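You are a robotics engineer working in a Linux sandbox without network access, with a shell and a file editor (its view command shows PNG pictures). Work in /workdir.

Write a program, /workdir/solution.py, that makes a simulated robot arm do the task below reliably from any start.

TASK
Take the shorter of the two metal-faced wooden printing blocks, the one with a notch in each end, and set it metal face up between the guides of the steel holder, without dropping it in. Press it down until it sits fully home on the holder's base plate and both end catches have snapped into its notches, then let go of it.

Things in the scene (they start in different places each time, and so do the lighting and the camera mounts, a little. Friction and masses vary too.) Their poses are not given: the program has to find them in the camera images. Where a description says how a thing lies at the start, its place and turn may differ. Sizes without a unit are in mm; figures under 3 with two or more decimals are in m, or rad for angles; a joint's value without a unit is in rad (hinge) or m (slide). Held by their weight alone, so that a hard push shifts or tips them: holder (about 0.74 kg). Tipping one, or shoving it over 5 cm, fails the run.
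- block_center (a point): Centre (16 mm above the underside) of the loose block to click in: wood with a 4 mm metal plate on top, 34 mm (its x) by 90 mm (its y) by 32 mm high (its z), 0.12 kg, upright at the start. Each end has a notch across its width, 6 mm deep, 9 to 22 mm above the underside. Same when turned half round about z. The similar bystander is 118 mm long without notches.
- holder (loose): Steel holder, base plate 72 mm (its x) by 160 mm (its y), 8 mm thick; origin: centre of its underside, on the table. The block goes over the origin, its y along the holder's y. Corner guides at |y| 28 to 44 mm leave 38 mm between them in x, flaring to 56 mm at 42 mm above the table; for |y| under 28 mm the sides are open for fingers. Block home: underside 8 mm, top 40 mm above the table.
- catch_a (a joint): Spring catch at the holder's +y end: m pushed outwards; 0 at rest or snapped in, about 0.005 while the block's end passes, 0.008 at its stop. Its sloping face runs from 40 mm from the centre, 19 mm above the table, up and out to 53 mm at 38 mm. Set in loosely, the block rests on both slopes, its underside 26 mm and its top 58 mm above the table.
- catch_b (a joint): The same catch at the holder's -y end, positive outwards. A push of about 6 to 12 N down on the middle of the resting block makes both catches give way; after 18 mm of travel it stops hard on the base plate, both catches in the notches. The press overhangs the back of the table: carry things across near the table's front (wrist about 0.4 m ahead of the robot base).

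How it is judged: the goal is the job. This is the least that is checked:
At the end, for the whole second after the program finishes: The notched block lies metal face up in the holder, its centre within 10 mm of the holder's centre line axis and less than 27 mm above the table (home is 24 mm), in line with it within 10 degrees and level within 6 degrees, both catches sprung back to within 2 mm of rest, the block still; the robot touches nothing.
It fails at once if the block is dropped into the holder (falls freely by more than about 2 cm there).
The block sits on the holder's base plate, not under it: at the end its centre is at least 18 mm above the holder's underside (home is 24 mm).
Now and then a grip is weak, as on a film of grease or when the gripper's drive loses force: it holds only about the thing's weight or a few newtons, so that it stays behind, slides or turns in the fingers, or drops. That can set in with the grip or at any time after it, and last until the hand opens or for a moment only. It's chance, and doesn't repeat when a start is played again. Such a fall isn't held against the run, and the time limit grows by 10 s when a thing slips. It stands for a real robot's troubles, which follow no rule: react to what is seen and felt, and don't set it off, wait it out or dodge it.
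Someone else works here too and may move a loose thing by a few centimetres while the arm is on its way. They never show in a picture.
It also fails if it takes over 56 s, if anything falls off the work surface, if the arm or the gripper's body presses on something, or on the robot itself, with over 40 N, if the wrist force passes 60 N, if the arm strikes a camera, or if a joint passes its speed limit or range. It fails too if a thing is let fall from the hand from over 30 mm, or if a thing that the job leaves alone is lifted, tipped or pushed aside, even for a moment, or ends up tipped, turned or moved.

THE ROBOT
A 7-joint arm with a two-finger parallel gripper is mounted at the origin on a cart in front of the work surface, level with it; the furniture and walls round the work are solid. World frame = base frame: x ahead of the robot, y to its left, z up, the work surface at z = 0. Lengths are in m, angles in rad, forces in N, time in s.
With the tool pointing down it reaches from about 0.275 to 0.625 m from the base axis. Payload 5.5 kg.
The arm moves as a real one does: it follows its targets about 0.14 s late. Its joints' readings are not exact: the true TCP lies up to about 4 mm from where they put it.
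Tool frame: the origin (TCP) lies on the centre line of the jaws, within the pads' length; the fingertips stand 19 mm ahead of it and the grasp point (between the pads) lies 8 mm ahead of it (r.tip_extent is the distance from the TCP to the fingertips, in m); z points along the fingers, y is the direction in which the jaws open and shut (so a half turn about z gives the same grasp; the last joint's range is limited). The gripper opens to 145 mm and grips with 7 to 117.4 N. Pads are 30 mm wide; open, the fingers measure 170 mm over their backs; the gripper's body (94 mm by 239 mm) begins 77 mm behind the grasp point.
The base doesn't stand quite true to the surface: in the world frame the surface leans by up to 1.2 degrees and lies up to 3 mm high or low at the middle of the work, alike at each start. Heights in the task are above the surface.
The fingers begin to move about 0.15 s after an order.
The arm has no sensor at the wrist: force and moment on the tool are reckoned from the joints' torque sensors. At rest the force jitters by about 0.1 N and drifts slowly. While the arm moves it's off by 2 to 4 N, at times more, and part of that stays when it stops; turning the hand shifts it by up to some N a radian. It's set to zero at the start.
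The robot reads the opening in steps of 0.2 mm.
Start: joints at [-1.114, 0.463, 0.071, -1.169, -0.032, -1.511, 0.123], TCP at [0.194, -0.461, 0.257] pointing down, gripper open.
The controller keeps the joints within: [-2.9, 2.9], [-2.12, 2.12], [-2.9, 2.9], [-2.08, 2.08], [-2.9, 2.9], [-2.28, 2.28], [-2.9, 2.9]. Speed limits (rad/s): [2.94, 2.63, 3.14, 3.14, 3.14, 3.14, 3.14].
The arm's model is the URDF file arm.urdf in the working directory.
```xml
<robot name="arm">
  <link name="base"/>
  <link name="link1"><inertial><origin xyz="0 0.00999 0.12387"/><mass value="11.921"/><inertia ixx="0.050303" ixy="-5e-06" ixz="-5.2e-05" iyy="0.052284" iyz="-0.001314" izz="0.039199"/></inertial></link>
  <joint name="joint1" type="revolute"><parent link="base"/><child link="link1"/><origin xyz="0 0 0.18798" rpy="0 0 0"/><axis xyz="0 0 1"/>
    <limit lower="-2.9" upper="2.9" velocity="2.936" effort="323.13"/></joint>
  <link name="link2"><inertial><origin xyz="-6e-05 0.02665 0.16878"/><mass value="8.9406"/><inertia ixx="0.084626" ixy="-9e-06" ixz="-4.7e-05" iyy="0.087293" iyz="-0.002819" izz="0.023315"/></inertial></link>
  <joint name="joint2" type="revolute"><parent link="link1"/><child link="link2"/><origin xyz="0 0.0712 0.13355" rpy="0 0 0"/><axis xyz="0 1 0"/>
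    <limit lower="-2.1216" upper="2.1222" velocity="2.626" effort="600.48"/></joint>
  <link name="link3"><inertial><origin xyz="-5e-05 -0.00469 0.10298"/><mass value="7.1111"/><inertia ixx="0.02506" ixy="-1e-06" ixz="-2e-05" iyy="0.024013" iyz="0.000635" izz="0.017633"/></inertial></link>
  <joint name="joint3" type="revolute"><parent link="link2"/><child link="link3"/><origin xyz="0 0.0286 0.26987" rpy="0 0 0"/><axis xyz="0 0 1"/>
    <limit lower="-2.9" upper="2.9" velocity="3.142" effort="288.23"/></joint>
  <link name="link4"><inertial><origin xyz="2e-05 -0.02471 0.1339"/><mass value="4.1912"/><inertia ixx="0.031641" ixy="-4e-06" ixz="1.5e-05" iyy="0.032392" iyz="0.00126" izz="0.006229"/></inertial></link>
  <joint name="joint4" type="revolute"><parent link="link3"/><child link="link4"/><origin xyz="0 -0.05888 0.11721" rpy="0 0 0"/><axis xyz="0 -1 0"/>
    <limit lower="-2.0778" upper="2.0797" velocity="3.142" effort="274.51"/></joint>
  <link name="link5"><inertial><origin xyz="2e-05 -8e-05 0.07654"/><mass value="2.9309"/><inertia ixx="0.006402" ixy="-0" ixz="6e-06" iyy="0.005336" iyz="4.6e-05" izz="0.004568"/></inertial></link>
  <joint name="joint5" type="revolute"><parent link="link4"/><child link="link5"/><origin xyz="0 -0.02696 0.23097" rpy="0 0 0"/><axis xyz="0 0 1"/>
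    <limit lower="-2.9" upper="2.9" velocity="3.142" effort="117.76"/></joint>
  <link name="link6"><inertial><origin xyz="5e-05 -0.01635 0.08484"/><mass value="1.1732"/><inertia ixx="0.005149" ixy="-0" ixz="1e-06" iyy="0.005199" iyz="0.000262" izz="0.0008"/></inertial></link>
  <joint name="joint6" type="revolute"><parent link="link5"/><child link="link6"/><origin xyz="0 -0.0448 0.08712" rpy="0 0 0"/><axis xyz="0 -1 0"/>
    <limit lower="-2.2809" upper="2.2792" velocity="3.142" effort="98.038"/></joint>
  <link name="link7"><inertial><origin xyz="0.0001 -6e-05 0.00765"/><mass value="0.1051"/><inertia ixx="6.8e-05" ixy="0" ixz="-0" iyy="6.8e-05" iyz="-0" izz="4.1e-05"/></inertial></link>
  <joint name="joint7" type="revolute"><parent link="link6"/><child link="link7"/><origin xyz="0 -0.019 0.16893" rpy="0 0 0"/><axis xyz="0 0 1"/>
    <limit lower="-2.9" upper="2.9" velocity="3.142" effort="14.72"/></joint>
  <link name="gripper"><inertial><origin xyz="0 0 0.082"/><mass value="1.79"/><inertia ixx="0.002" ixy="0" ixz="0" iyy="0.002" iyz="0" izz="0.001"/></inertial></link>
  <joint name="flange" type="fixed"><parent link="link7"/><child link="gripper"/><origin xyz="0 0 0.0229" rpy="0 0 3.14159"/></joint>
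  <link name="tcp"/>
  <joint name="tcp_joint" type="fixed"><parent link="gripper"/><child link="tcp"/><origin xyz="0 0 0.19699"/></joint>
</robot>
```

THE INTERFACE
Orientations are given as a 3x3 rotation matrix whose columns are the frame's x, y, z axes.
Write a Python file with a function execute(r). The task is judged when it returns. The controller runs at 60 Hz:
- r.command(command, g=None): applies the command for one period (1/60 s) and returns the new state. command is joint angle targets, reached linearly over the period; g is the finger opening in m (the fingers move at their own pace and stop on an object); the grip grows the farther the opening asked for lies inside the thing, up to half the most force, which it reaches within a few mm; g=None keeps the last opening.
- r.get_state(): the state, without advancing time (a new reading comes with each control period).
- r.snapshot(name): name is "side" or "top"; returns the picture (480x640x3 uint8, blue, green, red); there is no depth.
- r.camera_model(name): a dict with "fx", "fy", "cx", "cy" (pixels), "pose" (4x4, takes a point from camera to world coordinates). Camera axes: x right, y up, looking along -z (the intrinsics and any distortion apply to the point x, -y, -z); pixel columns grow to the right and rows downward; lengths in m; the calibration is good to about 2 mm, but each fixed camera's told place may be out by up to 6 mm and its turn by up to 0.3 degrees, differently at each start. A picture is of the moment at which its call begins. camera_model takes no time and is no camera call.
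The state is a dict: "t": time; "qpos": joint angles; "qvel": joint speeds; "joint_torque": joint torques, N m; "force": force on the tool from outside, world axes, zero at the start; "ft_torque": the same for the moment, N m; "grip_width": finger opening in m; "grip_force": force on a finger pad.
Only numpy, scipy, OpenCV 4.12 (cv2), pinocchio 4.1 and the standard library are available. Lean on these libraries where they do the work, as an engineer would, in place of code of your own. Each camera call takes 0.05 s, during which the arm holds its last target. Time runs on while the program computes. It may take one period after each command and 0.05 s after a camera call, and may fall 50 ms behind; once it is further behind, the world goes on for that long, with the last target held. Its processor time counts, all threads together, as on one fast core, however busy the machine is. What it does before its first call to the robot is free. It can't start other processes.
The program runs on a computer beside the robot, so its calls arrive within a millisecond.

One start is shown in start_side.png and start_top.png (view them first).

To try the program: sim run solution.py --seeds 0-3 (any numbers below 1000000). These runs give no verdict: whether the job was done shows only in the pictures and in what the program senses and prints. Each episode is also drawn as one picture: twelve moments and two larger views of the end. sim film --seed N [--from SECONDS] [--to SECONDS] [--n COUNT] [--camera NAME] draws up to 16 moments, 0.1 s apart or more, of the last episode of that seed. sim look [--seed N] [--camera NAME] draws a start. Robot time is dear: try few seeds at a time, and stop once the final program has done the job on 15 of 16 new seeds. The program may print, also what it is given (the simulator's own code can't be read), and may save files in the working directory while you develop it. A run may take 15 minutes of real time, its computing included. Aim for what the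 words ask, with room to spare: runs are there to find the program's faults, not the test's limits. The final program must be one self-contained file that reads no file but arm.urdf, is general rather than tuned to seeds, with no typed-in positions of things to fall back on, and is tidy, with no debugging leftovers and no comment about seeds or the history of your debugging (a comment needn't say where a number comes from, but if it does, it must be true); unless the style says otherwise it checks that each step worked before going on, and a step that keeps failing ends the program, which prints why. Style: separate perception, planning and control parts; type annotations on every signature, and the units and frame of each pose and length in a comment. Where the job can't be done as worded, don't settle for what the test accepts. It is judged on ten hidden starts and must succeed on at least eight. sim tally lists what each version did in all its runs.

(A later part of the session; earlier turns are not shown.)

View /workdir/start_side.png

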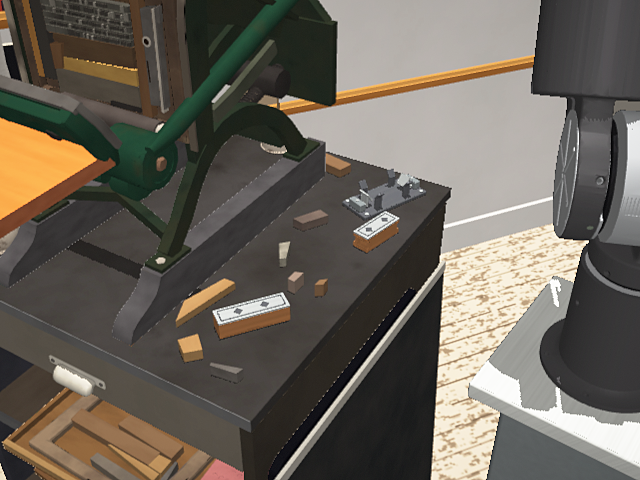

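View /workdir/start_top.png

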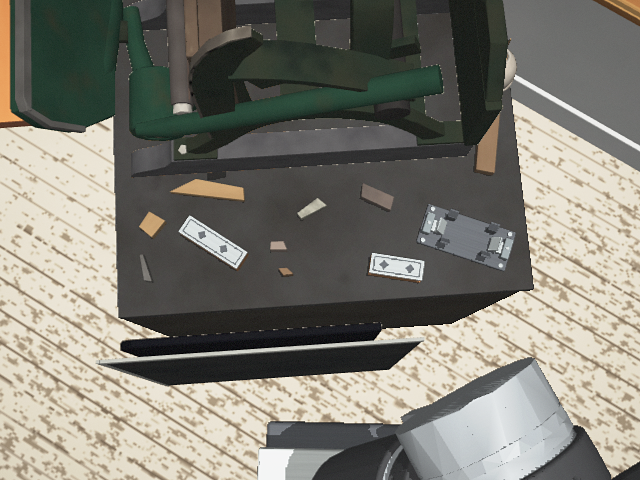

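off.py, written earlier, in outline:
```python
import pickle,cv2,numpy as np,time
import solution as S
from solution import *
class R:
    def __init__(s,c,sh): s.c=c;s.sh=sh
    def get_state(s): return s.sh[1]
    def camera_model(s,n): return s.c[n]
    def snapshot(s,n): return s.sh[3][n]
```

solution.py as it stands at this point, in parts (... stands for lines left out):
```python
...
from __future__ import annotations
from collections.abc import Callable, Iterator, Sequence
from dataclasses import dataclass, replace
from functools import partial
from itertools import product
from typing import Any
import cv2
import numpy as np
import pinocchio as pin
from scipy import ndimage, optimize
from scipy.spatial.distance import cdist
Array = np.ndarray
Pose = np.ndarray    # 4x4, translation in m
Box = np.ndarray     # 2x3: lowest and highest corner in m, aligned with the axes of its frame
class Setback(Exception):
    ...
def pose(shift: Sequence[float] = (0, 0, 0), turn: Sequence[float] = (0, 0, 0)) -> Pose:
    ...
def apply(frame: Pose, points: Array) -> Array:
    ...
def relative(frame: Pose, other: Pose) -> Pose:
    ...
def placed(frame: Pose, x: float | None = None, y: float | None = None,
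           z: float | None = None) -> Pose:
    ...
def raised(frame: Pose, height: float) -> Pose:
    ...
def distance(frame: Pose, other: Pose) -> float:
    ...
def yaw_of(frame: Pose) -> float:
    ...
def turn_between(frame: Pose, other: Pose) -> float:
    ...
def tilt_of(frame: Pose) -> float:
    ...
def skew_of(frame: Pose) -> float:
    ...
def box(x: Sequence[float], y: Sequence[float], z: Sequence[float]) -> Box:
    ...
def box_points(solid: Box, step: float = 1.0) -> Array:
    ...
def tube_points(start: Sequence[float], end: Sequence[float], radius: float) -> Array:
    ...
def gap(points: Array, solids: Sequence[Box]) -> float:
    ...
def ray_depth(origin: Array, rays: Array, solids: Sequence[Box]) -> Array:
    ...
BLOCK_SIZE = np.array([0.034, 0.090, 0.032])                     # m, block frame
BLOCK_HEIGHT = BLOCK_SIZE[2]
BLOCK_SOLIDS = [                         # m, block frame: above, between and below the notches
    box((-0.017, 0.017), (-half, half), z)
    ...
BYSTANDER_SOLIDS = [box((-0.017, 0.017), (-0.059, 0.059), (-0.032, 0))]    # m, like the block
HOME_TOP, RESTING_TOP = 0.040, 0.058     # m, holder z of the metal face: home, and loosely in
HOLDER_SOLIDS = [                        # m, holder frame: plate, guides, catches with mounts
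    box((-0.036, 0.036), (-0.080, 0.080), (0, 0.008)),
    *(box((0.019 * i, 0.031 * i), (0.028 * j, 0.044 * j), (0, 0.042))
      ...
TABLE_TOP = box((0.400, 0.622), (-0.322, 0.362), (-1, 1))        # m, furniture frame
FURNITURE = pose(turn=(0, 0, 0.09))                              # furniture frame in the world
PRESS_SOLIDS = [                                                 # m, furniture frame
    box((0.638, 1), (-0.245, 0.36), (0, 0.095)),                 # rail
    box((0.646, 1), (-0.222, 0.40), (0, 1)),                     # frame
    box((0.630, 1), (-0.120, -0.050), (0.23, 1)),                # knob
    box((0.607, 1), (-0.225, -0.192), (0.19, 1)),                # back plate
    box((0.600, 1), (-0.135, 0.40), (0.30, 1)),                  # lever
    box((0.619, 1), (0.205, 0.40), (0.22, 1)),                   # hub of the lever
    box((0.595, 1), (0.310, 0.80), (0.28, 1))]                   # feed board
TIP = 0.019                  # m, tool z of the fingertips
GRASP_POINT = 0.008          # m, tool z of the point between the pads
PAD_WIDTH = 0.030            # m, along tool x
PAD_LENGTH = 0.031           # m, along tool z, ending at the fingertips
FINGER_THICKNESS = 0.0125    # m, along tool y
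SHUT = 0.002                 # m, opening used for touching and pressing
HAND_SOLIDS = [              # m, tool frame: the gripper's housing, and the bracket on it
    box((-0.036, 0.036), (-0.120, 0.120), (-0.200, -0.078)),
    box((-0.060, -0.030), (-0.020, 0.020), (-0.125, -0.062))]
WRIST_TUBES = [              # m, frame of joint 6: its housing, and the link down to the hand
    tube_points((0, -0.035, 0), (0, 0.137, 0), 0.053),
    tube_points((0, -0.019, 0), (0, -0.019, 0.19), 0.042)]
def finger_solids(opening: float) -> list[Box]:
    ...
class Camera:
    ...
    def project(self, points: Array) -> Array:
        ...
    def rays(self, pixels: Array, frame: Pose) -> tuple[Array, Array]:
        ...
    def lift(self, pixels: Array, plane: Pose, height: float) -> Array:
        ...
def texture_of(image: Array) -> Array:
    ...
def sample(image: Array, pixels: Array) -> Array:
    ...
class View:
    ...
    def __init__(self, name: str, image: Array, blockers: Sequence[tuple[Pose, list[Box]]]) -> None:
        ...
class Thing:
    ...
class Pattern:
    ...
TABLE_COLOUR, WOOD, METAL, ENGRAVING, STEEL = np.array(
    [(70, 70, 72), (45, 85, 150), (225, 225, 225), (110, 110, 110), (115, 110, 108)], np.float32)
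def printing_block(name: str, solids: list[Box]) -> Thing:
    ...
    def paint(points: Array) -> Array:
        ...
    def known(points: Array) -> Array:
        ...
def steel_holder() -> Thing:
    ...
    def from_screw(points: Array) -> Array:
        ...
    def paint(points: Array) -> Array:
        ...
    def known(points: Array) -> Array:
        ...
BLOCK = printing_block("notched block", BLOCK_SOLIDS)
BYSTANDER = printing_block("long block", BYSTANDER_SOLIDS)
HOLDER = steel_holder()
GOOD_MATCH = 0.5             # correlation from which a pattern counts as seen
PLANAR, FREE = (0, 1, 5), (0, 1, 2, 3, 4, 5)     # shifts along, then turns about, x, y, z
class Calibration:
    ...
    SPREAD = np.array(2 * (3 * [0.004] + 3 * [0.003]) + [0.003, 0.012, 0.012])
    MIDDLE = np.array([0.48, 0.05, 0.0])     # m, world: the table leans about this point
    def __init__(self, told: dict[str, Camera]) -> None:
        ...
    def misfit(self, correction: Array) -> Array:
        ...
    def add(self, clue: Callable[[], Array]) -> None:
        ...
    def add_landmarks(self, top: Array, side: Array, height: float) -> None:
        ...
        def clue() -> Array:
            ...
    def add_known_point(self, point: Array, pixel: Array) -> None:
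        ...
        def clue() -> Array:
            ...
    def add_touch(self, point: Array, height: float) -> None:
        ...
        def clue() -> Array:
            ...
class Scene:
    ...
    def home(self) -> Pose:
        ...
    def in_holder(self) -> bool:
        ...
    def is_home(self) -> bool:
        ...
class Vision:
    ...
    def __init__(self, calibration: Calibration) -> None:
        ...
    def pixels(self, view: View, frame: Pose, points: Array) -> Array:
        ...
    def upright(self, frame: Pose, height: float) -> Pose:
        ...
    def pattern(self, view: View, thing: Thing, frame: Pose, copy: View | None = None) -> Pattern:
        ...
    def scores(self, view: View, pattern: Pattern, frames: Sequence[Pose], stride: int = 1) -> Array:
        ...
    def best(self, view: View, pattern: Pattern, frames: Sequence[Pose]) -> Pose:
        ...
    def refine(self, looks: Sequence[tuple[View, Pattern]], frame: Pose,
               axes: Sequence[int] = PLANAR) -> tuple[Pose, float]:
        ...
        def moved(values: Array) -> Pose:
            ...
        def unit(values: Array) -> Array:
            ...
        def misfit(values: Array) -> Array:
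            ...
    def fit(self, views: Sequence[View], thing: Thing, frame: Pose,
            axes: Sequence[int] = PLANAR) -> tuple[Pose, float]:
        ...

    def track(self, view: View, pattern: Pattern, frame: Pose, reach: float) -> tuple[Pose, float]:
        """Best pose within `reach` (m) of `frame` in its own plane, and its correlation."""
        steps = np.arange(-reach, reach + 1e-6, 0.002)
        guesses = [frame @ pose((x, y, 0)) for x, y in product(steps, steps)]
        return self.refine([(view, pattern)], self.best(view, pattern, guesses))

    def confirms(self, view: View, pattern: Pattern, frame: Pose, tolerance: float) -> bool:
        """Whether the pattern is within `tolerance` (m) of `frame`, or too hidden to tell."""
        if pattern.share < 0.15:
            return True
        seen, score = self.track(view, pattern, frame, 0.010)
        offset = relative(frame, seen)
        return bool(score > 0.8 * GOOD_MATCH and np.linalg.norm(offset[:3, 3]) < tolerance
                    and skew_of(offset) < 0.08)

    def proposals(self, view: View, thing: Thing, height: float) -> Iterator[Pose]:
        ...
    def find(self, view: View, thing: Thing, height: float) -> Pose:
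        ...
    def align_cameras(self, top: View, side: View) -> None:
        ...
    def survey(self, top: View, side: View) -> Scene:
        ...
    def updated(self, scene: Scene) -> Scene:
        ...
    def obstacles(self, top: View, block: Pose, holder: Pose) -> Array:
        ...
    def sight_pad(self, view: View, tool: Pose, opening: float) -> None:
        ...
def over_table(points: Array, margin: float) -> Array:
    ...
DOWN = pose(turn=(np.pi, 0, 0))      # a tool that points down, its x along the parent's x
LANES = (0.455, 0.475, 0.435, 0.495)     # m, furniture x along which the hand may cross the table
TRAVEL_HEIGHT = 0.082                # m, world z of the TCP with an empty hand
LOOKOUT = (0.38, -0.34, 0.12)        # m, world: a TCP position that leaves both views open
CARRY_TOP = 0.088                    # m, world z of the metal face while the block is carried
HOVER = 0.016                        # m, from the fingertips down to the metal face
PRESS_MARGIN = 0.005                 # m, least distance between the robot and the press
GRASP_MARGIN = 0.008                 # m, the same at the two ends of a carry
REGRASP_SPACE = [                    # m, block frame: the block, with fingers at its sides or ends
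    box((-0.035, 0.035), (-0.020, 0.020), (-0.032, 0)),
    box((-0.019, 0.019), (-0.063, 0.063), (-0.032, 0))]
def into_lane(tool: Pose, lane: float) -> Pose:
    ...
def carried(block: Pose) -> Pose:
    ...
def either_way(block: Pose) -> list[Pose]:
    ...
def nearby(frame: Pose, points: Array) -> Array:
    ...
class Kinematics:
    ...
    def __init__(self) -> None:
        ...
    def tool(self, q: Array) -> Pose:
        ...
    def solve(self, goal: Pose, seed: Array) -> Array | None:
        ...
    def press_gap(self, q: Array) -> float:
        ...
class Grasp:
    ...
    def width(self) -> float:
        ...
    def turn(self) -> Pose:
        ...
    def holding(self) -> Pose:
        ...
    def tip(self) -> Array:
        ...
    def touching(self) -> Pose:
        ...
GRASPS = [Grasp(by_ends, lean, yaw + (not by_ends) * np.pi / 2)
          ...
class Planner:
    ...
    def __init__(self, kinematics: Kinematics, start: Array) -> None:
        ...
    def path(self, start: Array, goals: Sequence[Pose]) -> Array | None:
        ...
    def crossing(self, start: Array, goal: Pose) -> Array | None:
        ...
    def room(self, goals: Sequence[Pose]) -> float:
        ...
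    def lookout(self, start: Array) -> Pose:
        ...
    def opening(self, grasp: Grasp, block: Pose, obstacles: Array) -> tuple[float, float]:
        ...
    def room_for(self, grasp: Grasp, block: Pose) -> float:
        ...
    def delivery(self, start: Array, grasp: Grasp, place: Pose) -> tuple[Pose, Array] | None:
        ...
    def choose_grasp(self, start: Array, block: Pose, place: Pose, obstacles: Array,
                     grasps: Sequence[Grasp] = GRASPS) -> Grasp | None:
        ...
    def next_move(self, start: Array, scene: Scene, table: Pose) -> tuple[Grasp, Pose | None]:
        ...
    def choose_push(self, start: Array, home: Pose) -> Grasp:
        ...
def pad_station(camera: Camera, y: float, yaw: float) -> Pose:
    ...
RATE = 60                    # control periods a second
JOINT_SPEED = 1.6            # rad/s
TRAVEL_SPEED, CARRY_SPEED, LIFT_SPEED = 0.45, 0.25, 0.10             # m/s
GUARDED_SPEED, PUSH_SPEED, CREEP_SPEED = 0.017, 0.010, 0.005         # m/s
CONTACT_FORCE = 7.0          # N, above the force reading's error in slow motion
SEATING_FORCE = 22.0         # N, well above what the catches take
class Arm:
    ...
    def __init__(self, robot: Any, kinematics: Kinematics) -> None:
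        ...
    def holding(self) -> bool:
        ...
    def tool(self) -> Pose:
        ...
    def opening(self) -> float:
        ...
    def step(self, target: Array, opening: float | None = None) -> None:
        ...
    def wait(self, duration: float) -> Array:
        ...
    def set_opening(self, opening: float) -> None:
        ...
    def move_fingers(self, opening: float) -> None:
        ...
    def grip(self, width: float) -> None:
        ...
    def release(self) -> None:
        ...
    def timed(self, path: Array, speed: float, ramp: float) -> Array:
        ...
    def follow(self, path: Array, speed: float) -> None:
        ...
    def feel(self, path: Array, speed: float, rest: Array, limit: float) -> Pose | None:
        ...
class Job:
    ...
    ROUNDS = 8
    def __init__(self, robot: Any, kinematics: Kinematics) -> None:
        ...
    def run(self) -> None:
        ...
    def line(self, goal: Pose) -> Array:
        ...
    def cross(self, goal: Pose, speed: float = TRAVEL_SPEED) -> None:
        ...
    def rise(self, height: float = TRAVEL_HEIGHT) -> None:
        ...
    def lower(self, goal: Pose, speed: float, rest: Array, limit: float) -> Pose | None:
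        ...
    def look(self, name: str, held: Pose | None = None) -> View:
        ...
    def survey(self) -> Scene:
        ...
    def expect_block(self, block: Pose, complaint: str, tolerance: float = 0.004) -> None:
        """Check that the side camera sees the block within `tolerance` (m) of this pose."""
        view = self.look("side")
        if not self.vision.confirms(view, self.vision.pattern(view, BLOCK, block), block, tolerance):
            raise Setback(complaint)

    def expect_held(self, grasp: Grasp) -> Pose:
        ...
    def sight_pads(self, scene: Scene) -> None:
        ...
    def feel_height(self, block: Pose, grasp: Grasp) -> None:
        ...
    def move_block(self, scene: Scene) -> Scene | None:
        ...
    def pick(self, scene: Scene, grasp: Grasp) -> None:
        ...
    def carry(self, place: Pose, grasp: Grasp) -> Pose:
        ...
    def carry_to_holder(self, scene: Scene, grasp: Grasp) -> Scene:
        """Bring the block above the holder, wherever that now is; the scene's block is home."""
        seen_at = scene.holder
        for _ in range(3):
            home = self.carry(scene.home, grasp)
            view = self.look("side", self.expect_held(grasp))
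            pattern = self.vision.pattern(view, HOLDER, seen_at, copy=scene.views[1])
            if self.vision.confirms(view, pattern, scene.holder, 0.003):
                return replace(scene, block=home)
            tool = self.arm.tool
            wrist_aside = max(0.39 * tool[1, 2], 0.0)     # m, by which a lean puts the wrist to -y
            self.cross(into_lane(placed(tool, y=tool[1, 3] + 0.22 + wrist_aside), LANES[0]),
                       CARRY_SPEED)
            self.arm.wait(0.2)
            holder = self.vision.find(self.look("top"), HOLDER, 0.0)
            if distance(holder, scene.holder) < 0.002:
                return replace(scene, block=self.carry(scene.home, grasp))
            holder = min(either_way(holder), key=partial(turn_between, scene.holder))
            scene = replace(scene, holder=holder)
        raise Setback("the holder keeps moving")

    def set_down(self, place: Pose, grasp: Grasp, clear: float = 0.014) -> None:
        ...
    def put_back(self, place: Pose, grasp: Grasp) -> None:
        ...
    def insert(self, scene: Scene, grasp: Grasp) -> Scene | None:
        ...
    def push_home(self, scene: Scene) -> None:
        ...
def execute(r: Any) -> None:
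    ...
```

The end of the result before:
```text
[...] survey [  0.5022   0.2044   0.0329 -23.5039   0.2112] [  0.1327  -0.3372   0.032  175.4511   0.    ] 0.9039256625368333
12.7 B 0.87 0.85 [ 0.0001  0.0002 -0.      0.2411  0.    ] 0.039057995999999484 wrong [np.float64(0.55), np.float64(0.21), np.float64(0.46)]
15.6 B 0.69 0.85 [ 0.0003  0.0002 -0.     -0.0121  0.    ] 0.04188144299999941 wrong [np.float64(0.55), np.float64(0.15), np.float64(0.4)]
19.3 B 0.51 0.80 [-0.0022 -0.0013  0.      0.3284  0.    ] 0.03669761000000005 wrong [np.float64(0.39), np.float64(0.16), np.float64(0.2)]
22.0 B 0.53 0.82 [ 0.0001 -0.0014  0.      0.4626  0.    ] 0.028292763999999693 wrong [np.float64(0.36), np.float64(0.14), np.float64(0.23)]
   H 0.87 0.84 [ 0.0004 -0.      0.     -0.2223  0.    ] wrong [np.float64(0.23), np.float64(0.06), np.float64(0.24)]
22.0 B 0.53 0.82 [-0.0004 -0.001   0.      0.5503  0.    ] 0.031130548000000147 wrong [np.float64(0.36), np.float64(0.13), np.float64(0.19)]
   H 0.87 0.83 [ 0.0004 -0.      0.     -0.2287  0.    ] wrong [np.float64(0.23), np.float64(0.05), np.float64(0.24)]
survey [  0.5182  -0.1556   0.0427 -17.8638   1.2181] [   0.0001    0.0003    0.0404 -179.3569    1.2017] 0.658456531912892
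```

```bash
cd /workdir; python3 - <<'E'
s=open('solution.py').read()
def rep(a,b):
    global s
    assert a in s,a
    s=s.replace(a,b)
rep('''    def confirms(self, view: View, pattern: Pattern, frame: Pose, tolerance: float) -> bool:
''','''    def confirms(self, view: View, pattern: Pattern, frame: Pose, tolerance: float,
                 least_score: float) -> bool:
''')
rep("score > 0.8 * GOOD_MATCH and np.linalg.norm(offset[:3, 3]) < tolerance","score > least_score and distance(frame, seen) < tolerance")
rep('''        offset = relative(frame, seen)
''','')
rep("and skew_of(offset) < 0.08)","and turn_between(frame, seen) < 0.08)")
rep("        if not self.vision.confirms(view, self.vision.pattern(view, BLOCK, block), block, tolerance):","        pattern = self.vision.pattern(view, BLOCK, block)\n        if not self.vision.confirms(view, pattern, block, tolerance, least_score=0.62):")
rep("scene.holder, 0.003)","scene.holder, 0.003, least_score=0.4)")
open('solution.py','w').write(s)
E
./go 1; ./go 13; ./go 8; ./go 28
```

```text
seed 1: ran (26.11 s, 1.32 s of it while the program computed)
  peaks (forces smoothed over 0.04 s; joint_speed as a share of its limit): {'wrist_N': 22.73, 'joint_speed': 0.51}
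  printed:
    0.0  see B vis 1.00 sc 0.86 [-10.   -6.3   0.5] w 145.1 f 0
    0.0  see H vis 1.00 sc 0.89 [-0.  -2.5  0.1] w 145.1 f 0
    0.0 survey B [ 498.6  131.4   32.6 -103.2    0.4] H [ 487.9 -129.9    1.5 -159.6    0.4] rel [-100.8 -241.3   32.    56.5    0. ] True
    3.8 Grasp(by_ends=False, lean=0, yaw=1.5707963267948966)  [ 503.2  127.2   34.6 -103.2    0.5] [0.046 0.006]
    6.2  see B vis 0.85 sc 0.87 [-0.5 -0.2  0.1] w 2.0 f 0
    7.3 feel 0.017 none [ 0.5 -0.8  0.7]
    8.8 feel 0.005 short 6.4 [-2.3  0.8 15.1]
    10.4  see B vis 0.77 sc 0.86 [ 0.9 -2.   0.4] w 46.0 f 0
    12.8 feel 0.017 none [-1.   0.7  0.1]
    14.5  see B vis 0.51 sc 0.94 [ 0.5 -1.7  0.5] w 33.7 f 59
    16.7  see B vis 0.65 sc 0.86 [ 1.3 -1.4  0.3] w 33.7 f 59
    16.7  see H vis 0.69 sc 0.61 [ 0.4 -1.   0.3] w 33.7 f 59
    18.7 feel 0.017 none [ 2.1 -3.5  2.1]
    19.9 feel 0.01 none [ 0.8 -1.7  1.7]
    21.8 feel 0.005 short 5.6 [-2.1  1.3 24.5]
    24.3 survey B [ 490.8 -134.3   44.9 -159.3    1.1] H [ 492.5 -134.7    4.2 -159.7    0.5] rel [ 1.7 -0.6 40.7  0.3  1.3] False
    The block is home in the holder.
    table [ 0.0027 -0.0084  0.0038] misfit 1.0 [ 0.8 -0.6 -0.8  0.2 -0. ]
    id 277578
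seed 1 drawn, picture: /workdir/pics/film_8_1.png
1 run
seed 13: ran (34.48 s, 1.34 s of it while the program computed)
  peaks (forces smoothed over 0.04 s; joint_speed as a share of its limit): {'wrist_N': 23.82, 'joint_speed': 0.51}; upsets: ['block was moved 32 mm at 3.1 s']
  printed:
    0.0  see B vis 1.00 sc 0.92 [7.3 2.8 0.3] w 145.1 f 0
    0.0  see H vis 1.00 sc 0.87 [0.1 0.5 0.8] w 145.1 f 0
    0.0 survey B [ 463.4  215.1   31.9 -172.5    0.4] H [ 562.2 -153.2    0.2  -10.9    0.4] rel [-167.   342.7   32.  -161.6    0. ] True
    4.0 Grasp(by_ends=True, lean=0.24, yaw=3.141592653589793)  [ 464.2  214.1   32.1 -172.6    0.4] [0.11 0.01]
    6.2  see B vis 0.92 sc 0.12 [-1.7 -1.9 -0.1] w 2.0 f 0
    Setback at 6.2 s: the block has been moved.
    8.8 survey B [446.8 187.2  32.3   7.5   0.4] H [ 562.6 -154.1    1.2  168.9    0.4] rel [ 179.2 -312.6   32.  -161.5    0. ] True
    8.8 Grasp(by_ends=True, lean=0.24, yaw=0.0)  [446.8 187.2  32.3   7.5   0.4] [0.11 0.01]
    11.5  see B vis 0.94 sc 0.89 [-0.   0.3 -0. ] w 2.0 f 0
    12.6 feel 0.017 none [ 0.3  0.4 -0.3]
    13.6 feel 0.005 short 9.0 [-1.9 -1.   9.2]
    15.3  see B vis 0.73 sc 0.85 [-3.2 -2.2  0.4] w 110.0 f 0
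    17.5 feel 0.017 none [-0.4 -0.7  1.7]
    19.3  see B vis 0.40 sc 0.92 [-3.1 -0.5  0.8] w 89.7 f 59
    21.9  see B vis 0.68 sc 0.85 [-2.7  0.7  0.7] w 89.7 f 59
    21.9  see H vis 0.85 sc 0.61 [ 1.  -0.5 -0.5] w 89.7 f 59
    23.8 feel 0.017 short 4.9 [ 2.2 -1.2  0.5]
    26.0  see B vis 0.96 sc 0.70 [-3.6 -0.4 -1.2] w 2.0 f 0
    29.1 feel 0.01 none [-0.1 -4.7  4.2]
    30.9 feel 0.005 short 6.2 [-4.9  2.6 22.2]
    32.9 survey B [ 556.  -151.3   43.3  169.7    0.9] H [ 558.2 -150.6    2.9  169.6    0.4] rel [ 2.2  1.2 40.4  0.1  0.5] False
    The block is home in the holder.
    table [ 0.0026 -0.0039  0.0058] misfit 0.9 [ 0.5 -0.2 -0.4  0.2  0.1]
    id 278006
seed 13 drawn, picture: /workdir/pics/film_9_13.png
1 run
seed 8: ran (14.7 s, 4.83 s of it while the program computed)
  peaks (forces smoothed over 0.04 s; joint_speed as a share of its limit): {'wrist_N': 4.15, 'joint_speed': 0.51}; upsets: ['block was moved 16 mm at 3.2 s']
  printed:
    0.0  see B vis 1.00 sc 0.89 [-7.8 -8.1  0.2] w 145.1 f 0
    0.0  see H vis 1.00 sc 0.79 [-0.7  3.9 -0.1] w 145.1 f 0
    0.0 survey B [513.3 121.9  32.4  57.3   0.3] H [ 529.5 -200.8    2.  -166.9    0.3] rel [ -57.4 -317.8   32.  -135.8    0. ] True
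    4.0 Grasp(by_ends=False, lean=0, yaw=4.71238898038469) [480.9 123.9  32.3   5.2   0.3] [516.6 124.6  32.2  57.2   0.3] [0.054 0.01 ]
    6.1  see B vis 0.80 sc 0.22 [-7.  -0.1 -0.8] w 2.0 f 0
    Setback at 6.1 s: the block has been moved.
    8.6 survey B [ 525.7  137.6   32.1 -122.8    0.3] H [ 532.2 -198.2    1.9 -166.9    0.3] rel [ -69.6 -328.5   32.    44.1    0. ] True
    8.6 Grasp(by_ends=False, lean=0.28, yaw=1.5707963267948966) [480.  133.8  32.2   5.2   0.3] [ 525.7  137.6   32.1 -122.8    0.3] [0.054 0.01 ]
    Setback at 9.3 s: the hand has no free way across the table.
    9.3 survey B [ 525.7  137.6   32.1 -122.8    0.3] H [ 532.2 -198.2    1.9 -166.9    0.3] rel [ -69.6 -328.4   32.    44.1    0. ] True
    9.3 Grasp(by_ends=False, lean=0.28, yaw=1.5707963267948966) [480.  133.8  32.2   5.2   0.3] [ 525.7  137.6   32.1 -122.8    0.3] [0.054 0.01 ]
    Setback at 10.0 s: the hand has no free way across the table.
    10.0 survey B [ 525.7  137.6   32.1 -122.8    0.3] H [ 532.2 -198.2    1.9 -166.9    0.3] rel [ -69.6 -328.4   32.    44.1    0. ] True
    10.0 Grasp(by_ends=False, lean=0.28, yaw=1.5707963267948966) [480.  133.8  32.2   5.2   0.3] [ 525.7  137.6   32.1 -122.8    0.3] [0.054 0.01 ]
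    Setback at 10.7 s: the hand has no free way across the table.
    10.7 survey B [ 525.7  137.6   32.1 -122.8    0.3] H [ 532.2 -198.2    1.9 -166.9    0.3] rel [ -69.6 -328.4   32.    44.1    0. ] True
    10.7 Grasp(by_ends=False, lean=0.28, yaw=1.5707963267948966) [480.  133.8  32.2   5.2   0.3] [ 525.7  137.6   32.1 -122.8    0.3] [0.054 0.01 ]
    Setback at 11.4 s: the hand has no free way across the table.
    11.4 survey B [ 525.7  137.6   32.1 -122.8    0.3] H [ 532.2 -198.2    1.9 -166.9    0.3] rel [ -69.6 -328.4   32.    44.1    0. ] True
    11.4 Grasp(by_ends=False, lean=0.28, yaw=1.5707963267948966) [480.  133.8  32.2   5.2   0.3] [ 525.7  137.6   32.1 -122.8    0.3] [0.054 0.01 ]
    Setback at 12.0 s: the hand has no free way across the table.
    12.0 survey B [ 525.7  137.6   32.1 -122.8    0.3] H [ 532.2 -198.2    1.9 -166.9    0.3] rel [ -69.5 -328.5   32.    44.1    0. ] True
    12.0 Grasp(by_ends=False, lean=0.28, yaw=1.5707963267948966) [480.  133.8  32.2   5.2   0.3] [ 525.7  137.6   32.1 -122.8    0.3] [0.054 0.01 ]
    Setback at 12.7 s: the hand has no free way across the table.
    12.7 survey B [ 525.7  137.6   32.1 -122.8    0.3] H [ 532.2 -198.2    1.9 -166.9    0.3] rel [ -69.6 -328.5   32.    44.1    0. ] True
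    12.7 Grasp(by_ends=False, lean=0.28, yaw=1.5707963267948966) [480.  133.8  32.2   5.2   0.3] [ 525.7  137.6   32.1 -122.8    0.3] [0.054 0.01 ]
    Setback at 13.4 s: the hand has no free way across the table.
    Giving up after 8 rounds: the hand has no free way across the table.
    table [ 0.0007 -0.0053  0.0019] misfit 1.4 [-0.6  1.1 -0.2 -1.1  0.2]
    id 253228
seed 8 drawn, picture: /workdir/pics/film_10_8.png
1 run
seed 28: ran (30.69 s, 0.97 s of it while the program computed)
  peaks (forces smoothed over 0.04 s; joint_speed as a share of its limit): {'wrist_N': 28.4, 'joint_speed': 0.51}
  printed:
    0.0  see B vis 1.00 sc 0.89 [-1.9 -1.1 -0.1] w 145.1 f 0
    0.0  see H vis 1.00 sc 0.85 [-0.4  1.5  0.2] w 145.1 f 0
    0.0 survey B [ 517.2  364.6   31.7 -176.6    0.1] H [ 504.1 -158.2    0.3  -21.1    0.1] rel [-175.6  492.6   32.  -155.5    0. ] True
    4.3 Grasp(by_ends=True, lean=0.12, yaw=3.141592653589793)  [ 519.9  358.    33.7 -176.8    0.3] [0.11 0.01]
    6.5  see B vis 0.95 sc 0.85 [ 0.1 -0.2 -0.2] w 2.0 f 0
    7.6 feel 0.017 none [-1.1 -0.6  1.4]
    9.2 feel 0.005 short 6.3 [-2.7 -0.8  9.2]
    10.9  see B vis 0.91 sc 0.84 [2.4 2.3 0. ] w 110.0 f 0
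    13.0 feel 0.017 none [-1.   0.4 -0.3]
    14.8  see B vis 0.66 sc 0.88 [2.4 0.2 0.6] w 89.7 f 59
    18.2  see B vis 0.74 sc 0.80 [ 2.  -0.1  0.5] w 89.7 f 59
    18.2  see H vis 0.87 sc 0.71 [-0.6  0.3 -0.3] w 89.7 f 59
    20.0 feel 0.017 short 4.3 [ 3.3 -0.6  2.3]
    22.2  see B vis 0.97 sc 0.73 [ 2.9 -0.7 -0.1] w 2.0 f 0
    25.4 feel 0.01 none [1.9 2.  4.2]
    27.2 feel 0.005 short 5.7 [-6.4  1.4 24.1]
    29.1 survey B [ 501.6 -163.8   43.7  -20.5    0.3] H [ 503.1 -165.6    3.9  159.1    0.3] rel [   1.9   -0.9   39.9 -179.6    0.5] False
    The block is home in the holder.
    table [ 0.0027 -0.0054 -0.0001] misfit 1.1 [ 0.8 -0.  -0.6 -0.3 -0. ]
    id 249232
seed 28 drawn, picture: /workdir/pics/film_11_28.png
1 run
```

View /workdir/pics/film_9_13.png

```bash
cd /workdir; cat > fin.py <<'E'
# first and last top picture of the holder, rectified into its frame
from off import *
import sys
rows=[]
for f in sys.argv[1:]:
    cm,shots,log,corr=pickle.load(open(f'data/r_{f}.pkl','rb'));j=Job(R(cm,(0,shots[0][1])),Kinematics());j.calibration.misfit(corr);V=j.vision
    tops=[View('top',s[2],[]) for s in shots if s[0]=='top'];o=[]
    for v in(tops[0],tops[-1]):
        H=V.find(v,HOLDER,0)
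        if H[1,1]<0:H=either_way(H)[1]
        y,x=np.meshgrid(np.arange(.085,-.085,-.0004),np.arange(.04,-.04,-.0004))
        o.append(sample(v.image,V.pixels(v,H,np.dstack([x,y,0*x+.039]))))
    rows.append(np.vstack(o))
while len(rows)%4: rows.append(rows[0]*0)
cv2.imwrite('z.png',np.vstack([np.hstack(rows[i:i+4]) for i in range(0,len(rows),4)]).astype('u1'))
E
python3 fin.py 277578 278006 249232
python3 - <<'E'
import pickle,numpy as np
from solution import *
K=Kinematics()
for f,a,b in(('278006',22.9,24.2),('278006',26.8,31),('277578',18.2,22)):
  cm,shots,log,corr=pickle.load(open(f'data/r_{f}.pkl','rb'));print(f)
  for s in [s for s in log if a<s['t']<b][::8]: print('%.2f'%s['t'],(K.tool(s['qpos'])[:3,3]*1000).round(1),s['force'].round(1))
E
```

View /workdir/z.png

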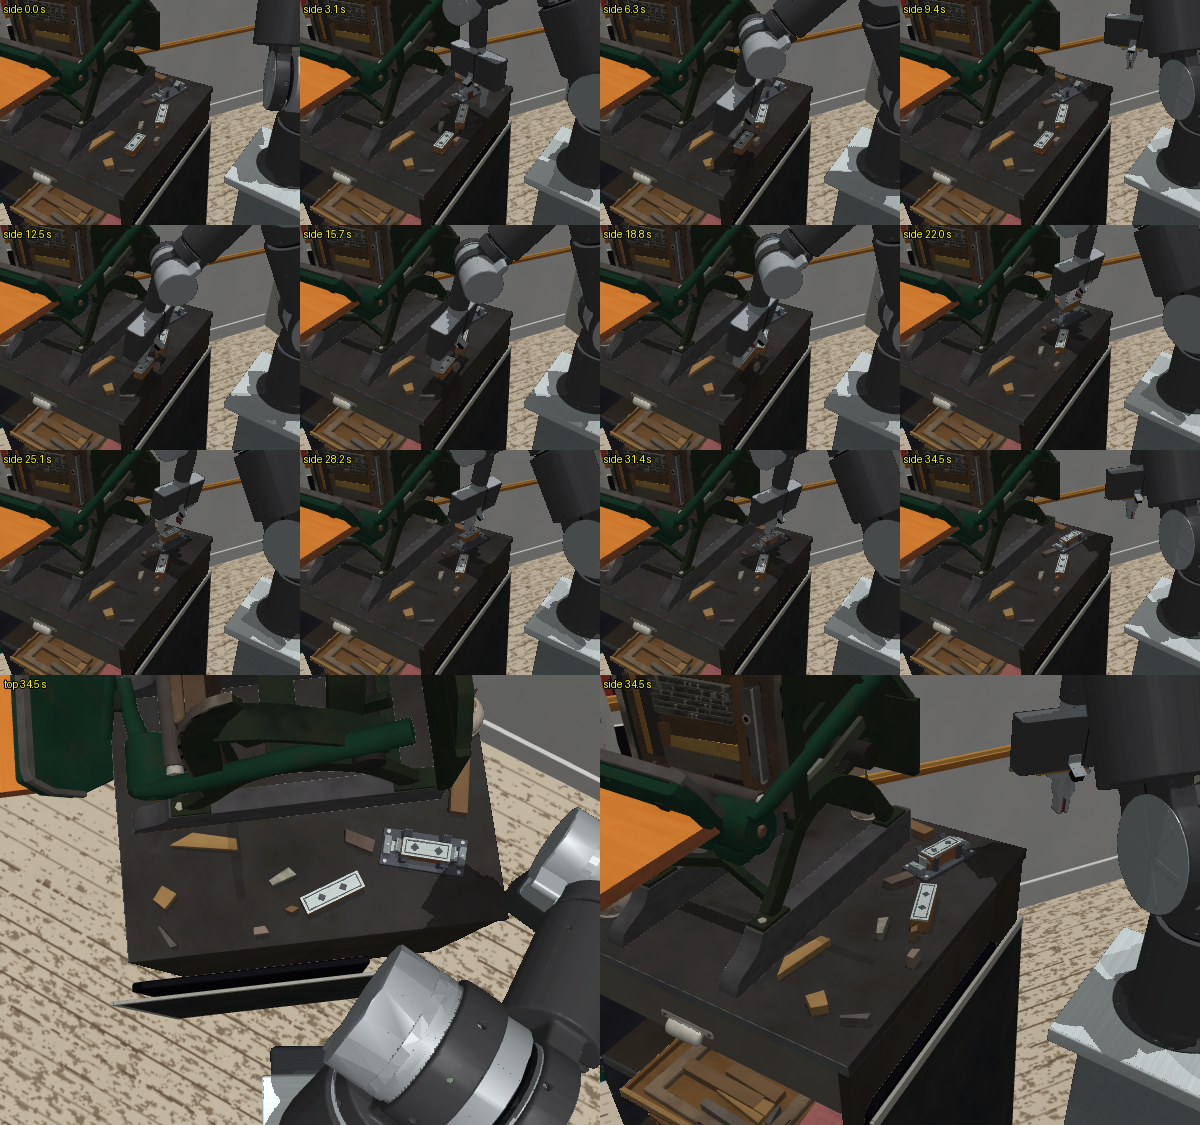

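```text
278006
22.91 [ 560.3 -151.6   85.1] [ 1.7 -1.5 -0.8]
23.04 [ 560.  -151.5   82.6] [ 1.9 -1.9 -1.3]
23.18 [ 559.8 -151.5   80.2] [ 0.1 -2.5 -0.7]
23.31 [ 559.7 -151.4   77.8] [ 1.6 -1.7 -1.5]
23.44 [ 559.7 -151.4   75.5] [ 1.2 -2.  -0.2]
23.57 [ 559.7 -151.4   73.2] [ 1.6 -2.8 -0.1]
23.71 [ 560.4 -151.5   71.3] [ 3.5 -3.2  1. ]
23.84 [ 559.8 -151.4   69.2] [ 1.6 -2.2 -0.9]
23.98 [ 559.8 -151.4   69.1] [ 0.5 -2.2  0.4]
24.11 [ 559.8 -151.4   69.1] [ 0.4 -2.4  0.3]
278006
26.81 [ 573.9 -153.7   95.8] [ 0.5 -2.1 -0.1]
26.94 [ 572.4 -153.3   93.2] [ 1.8 -1.6  0.2]
27.07 [ 572.  -153.1   91.5] [ 0.9 -1.2  0.8]
27.21 [ 571.8 -153.    90. ] [ 2.1 -1.8  0.2]
27.34 [ 571.6 -152.8   88.5] [ 1.6 -1.7  0.2]
27.48 [ 571.6 -152.7   87.1] [ 1.5 -1.5  0.7]
27.61 [ 571.5 -153.2   85.8] [ 1.2 -1.4  1. ]
27.74 [ 571.5 -153.3   84.5] [ 1.8 -1.8  1.4]
27.88 [ 571.5 -153.4   83.2] [ 0.6 -1.5  0.5]
28.01 [ 571.7 -153.5   82. ] [ 0.9 -2.2  4.4]
28.14 [ 571.8 -153.6   80.7] [ 0.7 -2.5  5.6]
28.27 [ 571.8 -153.6   79.4] [ 0.6 -2.5  6.2]
28.41 [ 571.8 -153.6   78.1] [ 0.2 -2.7  6.1]
28.54 [ 571.9 -153.6   76.8] [ 0.4 -1.6  7.5]
28.68 [ 571.9 -153.6   75.5] [ 1.8 -2.   8.4]
28.81 [ 571.5 -153.5   73.9] [ 1.9 -3.4  2.3]
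28.94 [ 571.4 -153.6   72.4] [ 1.4 -5.3  3.2]
29.07 [ 571.6 -153.5   71.4] [ 1.7 -6.1  4. ]
29.21 [ 571.5 -153.5   70.9] [ 0.7 -5.9  4.6]
29.34 [ 571.6 -153.6   70.9] [ 1.  -6.   4.6]
29.48 [ 571.3 -153.6   70.3] [ 1.7 -1.9 -1.3]
29.61 [ 571.2 -153.5   69.2] [ 2.4 -2.3 -1.2]
29.74 [ 571.4 -153.5   68.6] [ 1.9 -2.2 -0.8]
29.88 [ 571.5 -153.5   68.1] [ 2.1 -2.6 -0.8]
30.01 [ 571.5 -153.4   67.5] [ 1.3 -2.4  0.3]
30.14 [ 571.5 -153.3   66.8] [ 1.4 -2.2 -0.6]
30.27 [ 571.5 -153.3   66.1] [ 1.4 -2.6 -0.1]
30.41 [ 571.5 -153.5   65.5] [ 1.3 -2.6  0.9]
30.54 [ 571.6 -153.5   64.9] [ 1.2 -2.3 -0.5]
30.68 [ 571.6 -153.5   64.3] [-1.6 -2.3  8.9]
30.81 [ 572.  -153.5   64.2] [-2.9 -1.9 17.4]
30.94 [ 572.4 -153.7   64.1] [-3.2  1.  23. ]
277578
18.21 [ 492.9 -134.4   69.7] [ 0.2 -0.8 -0.4]
18.34 [ 492.9 -134.4   67.4] [ 0.2  0.2 -0. ]
18.48 [ 492.9 -134.4   65.2] [-0.5  0.1 -1. ]
18.61 [ 493.  -134.6   63. ] [ 1.4 -1.2  0.9]
18.74 [ 492.9 -134.5   61.5] [ 1.8 -2.3  0.6]
18.88 [ 492.8 -134.5   61.3] [ 0.9 -1.1  2.2]
19.01 [ 493.  -134.5   60.8] [ 0.6 -1.   3.6]
19.14 [ 493.  -134.4   59.2] [ 0.6 -0.4  4.9]
19.27 [ 492.8 -134.2   57.6] [ 1.4 -0.5  5.1]
19.41 [ 492.9 -134.2   56.4] [ 1.5 -0.5  5.6]
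19.54 [ 492.9 -134.1   55.1] [ 0.4 -0.9  6.5]
19.68 [ 492.7 -134.5   53.6] [-0.4  0.3  1.1]
19.81 [ 492.5 -134.6   52.2] [-0.4 -0.8  0.3]
19.94 [ 492.5 -134.5   51.2] [ 0.4 -0.6  0.4]
20.07 [ 492.7 -134.8   51.2] [-0.4 -0.4 -1.5]
20.21 [ 492.8 -134.9   51.2] [-2.2 -0.6 -1.3]
20.34 [ 493.2 -134.9   50.6] [ 0.5  1.2 -0.3]
20.48 [ 492.5 -134.7   49.3] [ 1.3  0.  -0.3]
20.61 [ 492.6 -134.7   48.7] [ 0.8 -0.7  0.8]
20.74 [ 492.7 -134.7   48.2] [-0.1 -0.9  1.6]
20.88 [ 492.7 -134.6   47.5] [ 0.  -1.2  0.2]
21.01 [ 492.8 -134.6   46.9] [ 0.6 -0.2  0.7]
21.14 [ 492.8 -134.9   46.3] [ 0.7 -0.6  0.1]
21.27 [ 492.4 -134.8   45.3] [ 0.2  1.  -8.9]
21.41 [ 492.4 -134.7   44.6] [ 0.1  0.6 -6.5]
21.54 [ 492.8 -134.8   44.3] [ 0.7 -0.9 -2.1]
21.68 [ 493.3 -134.8   43.9] [-0.6  0.3  3.8]
21.81 [ 493.3 -134.8   43.8] [-2.6  2.2 23.6]
21.94 [ 493.2 -134.8   43.7] [-1.8  0.6 -1.3]
```

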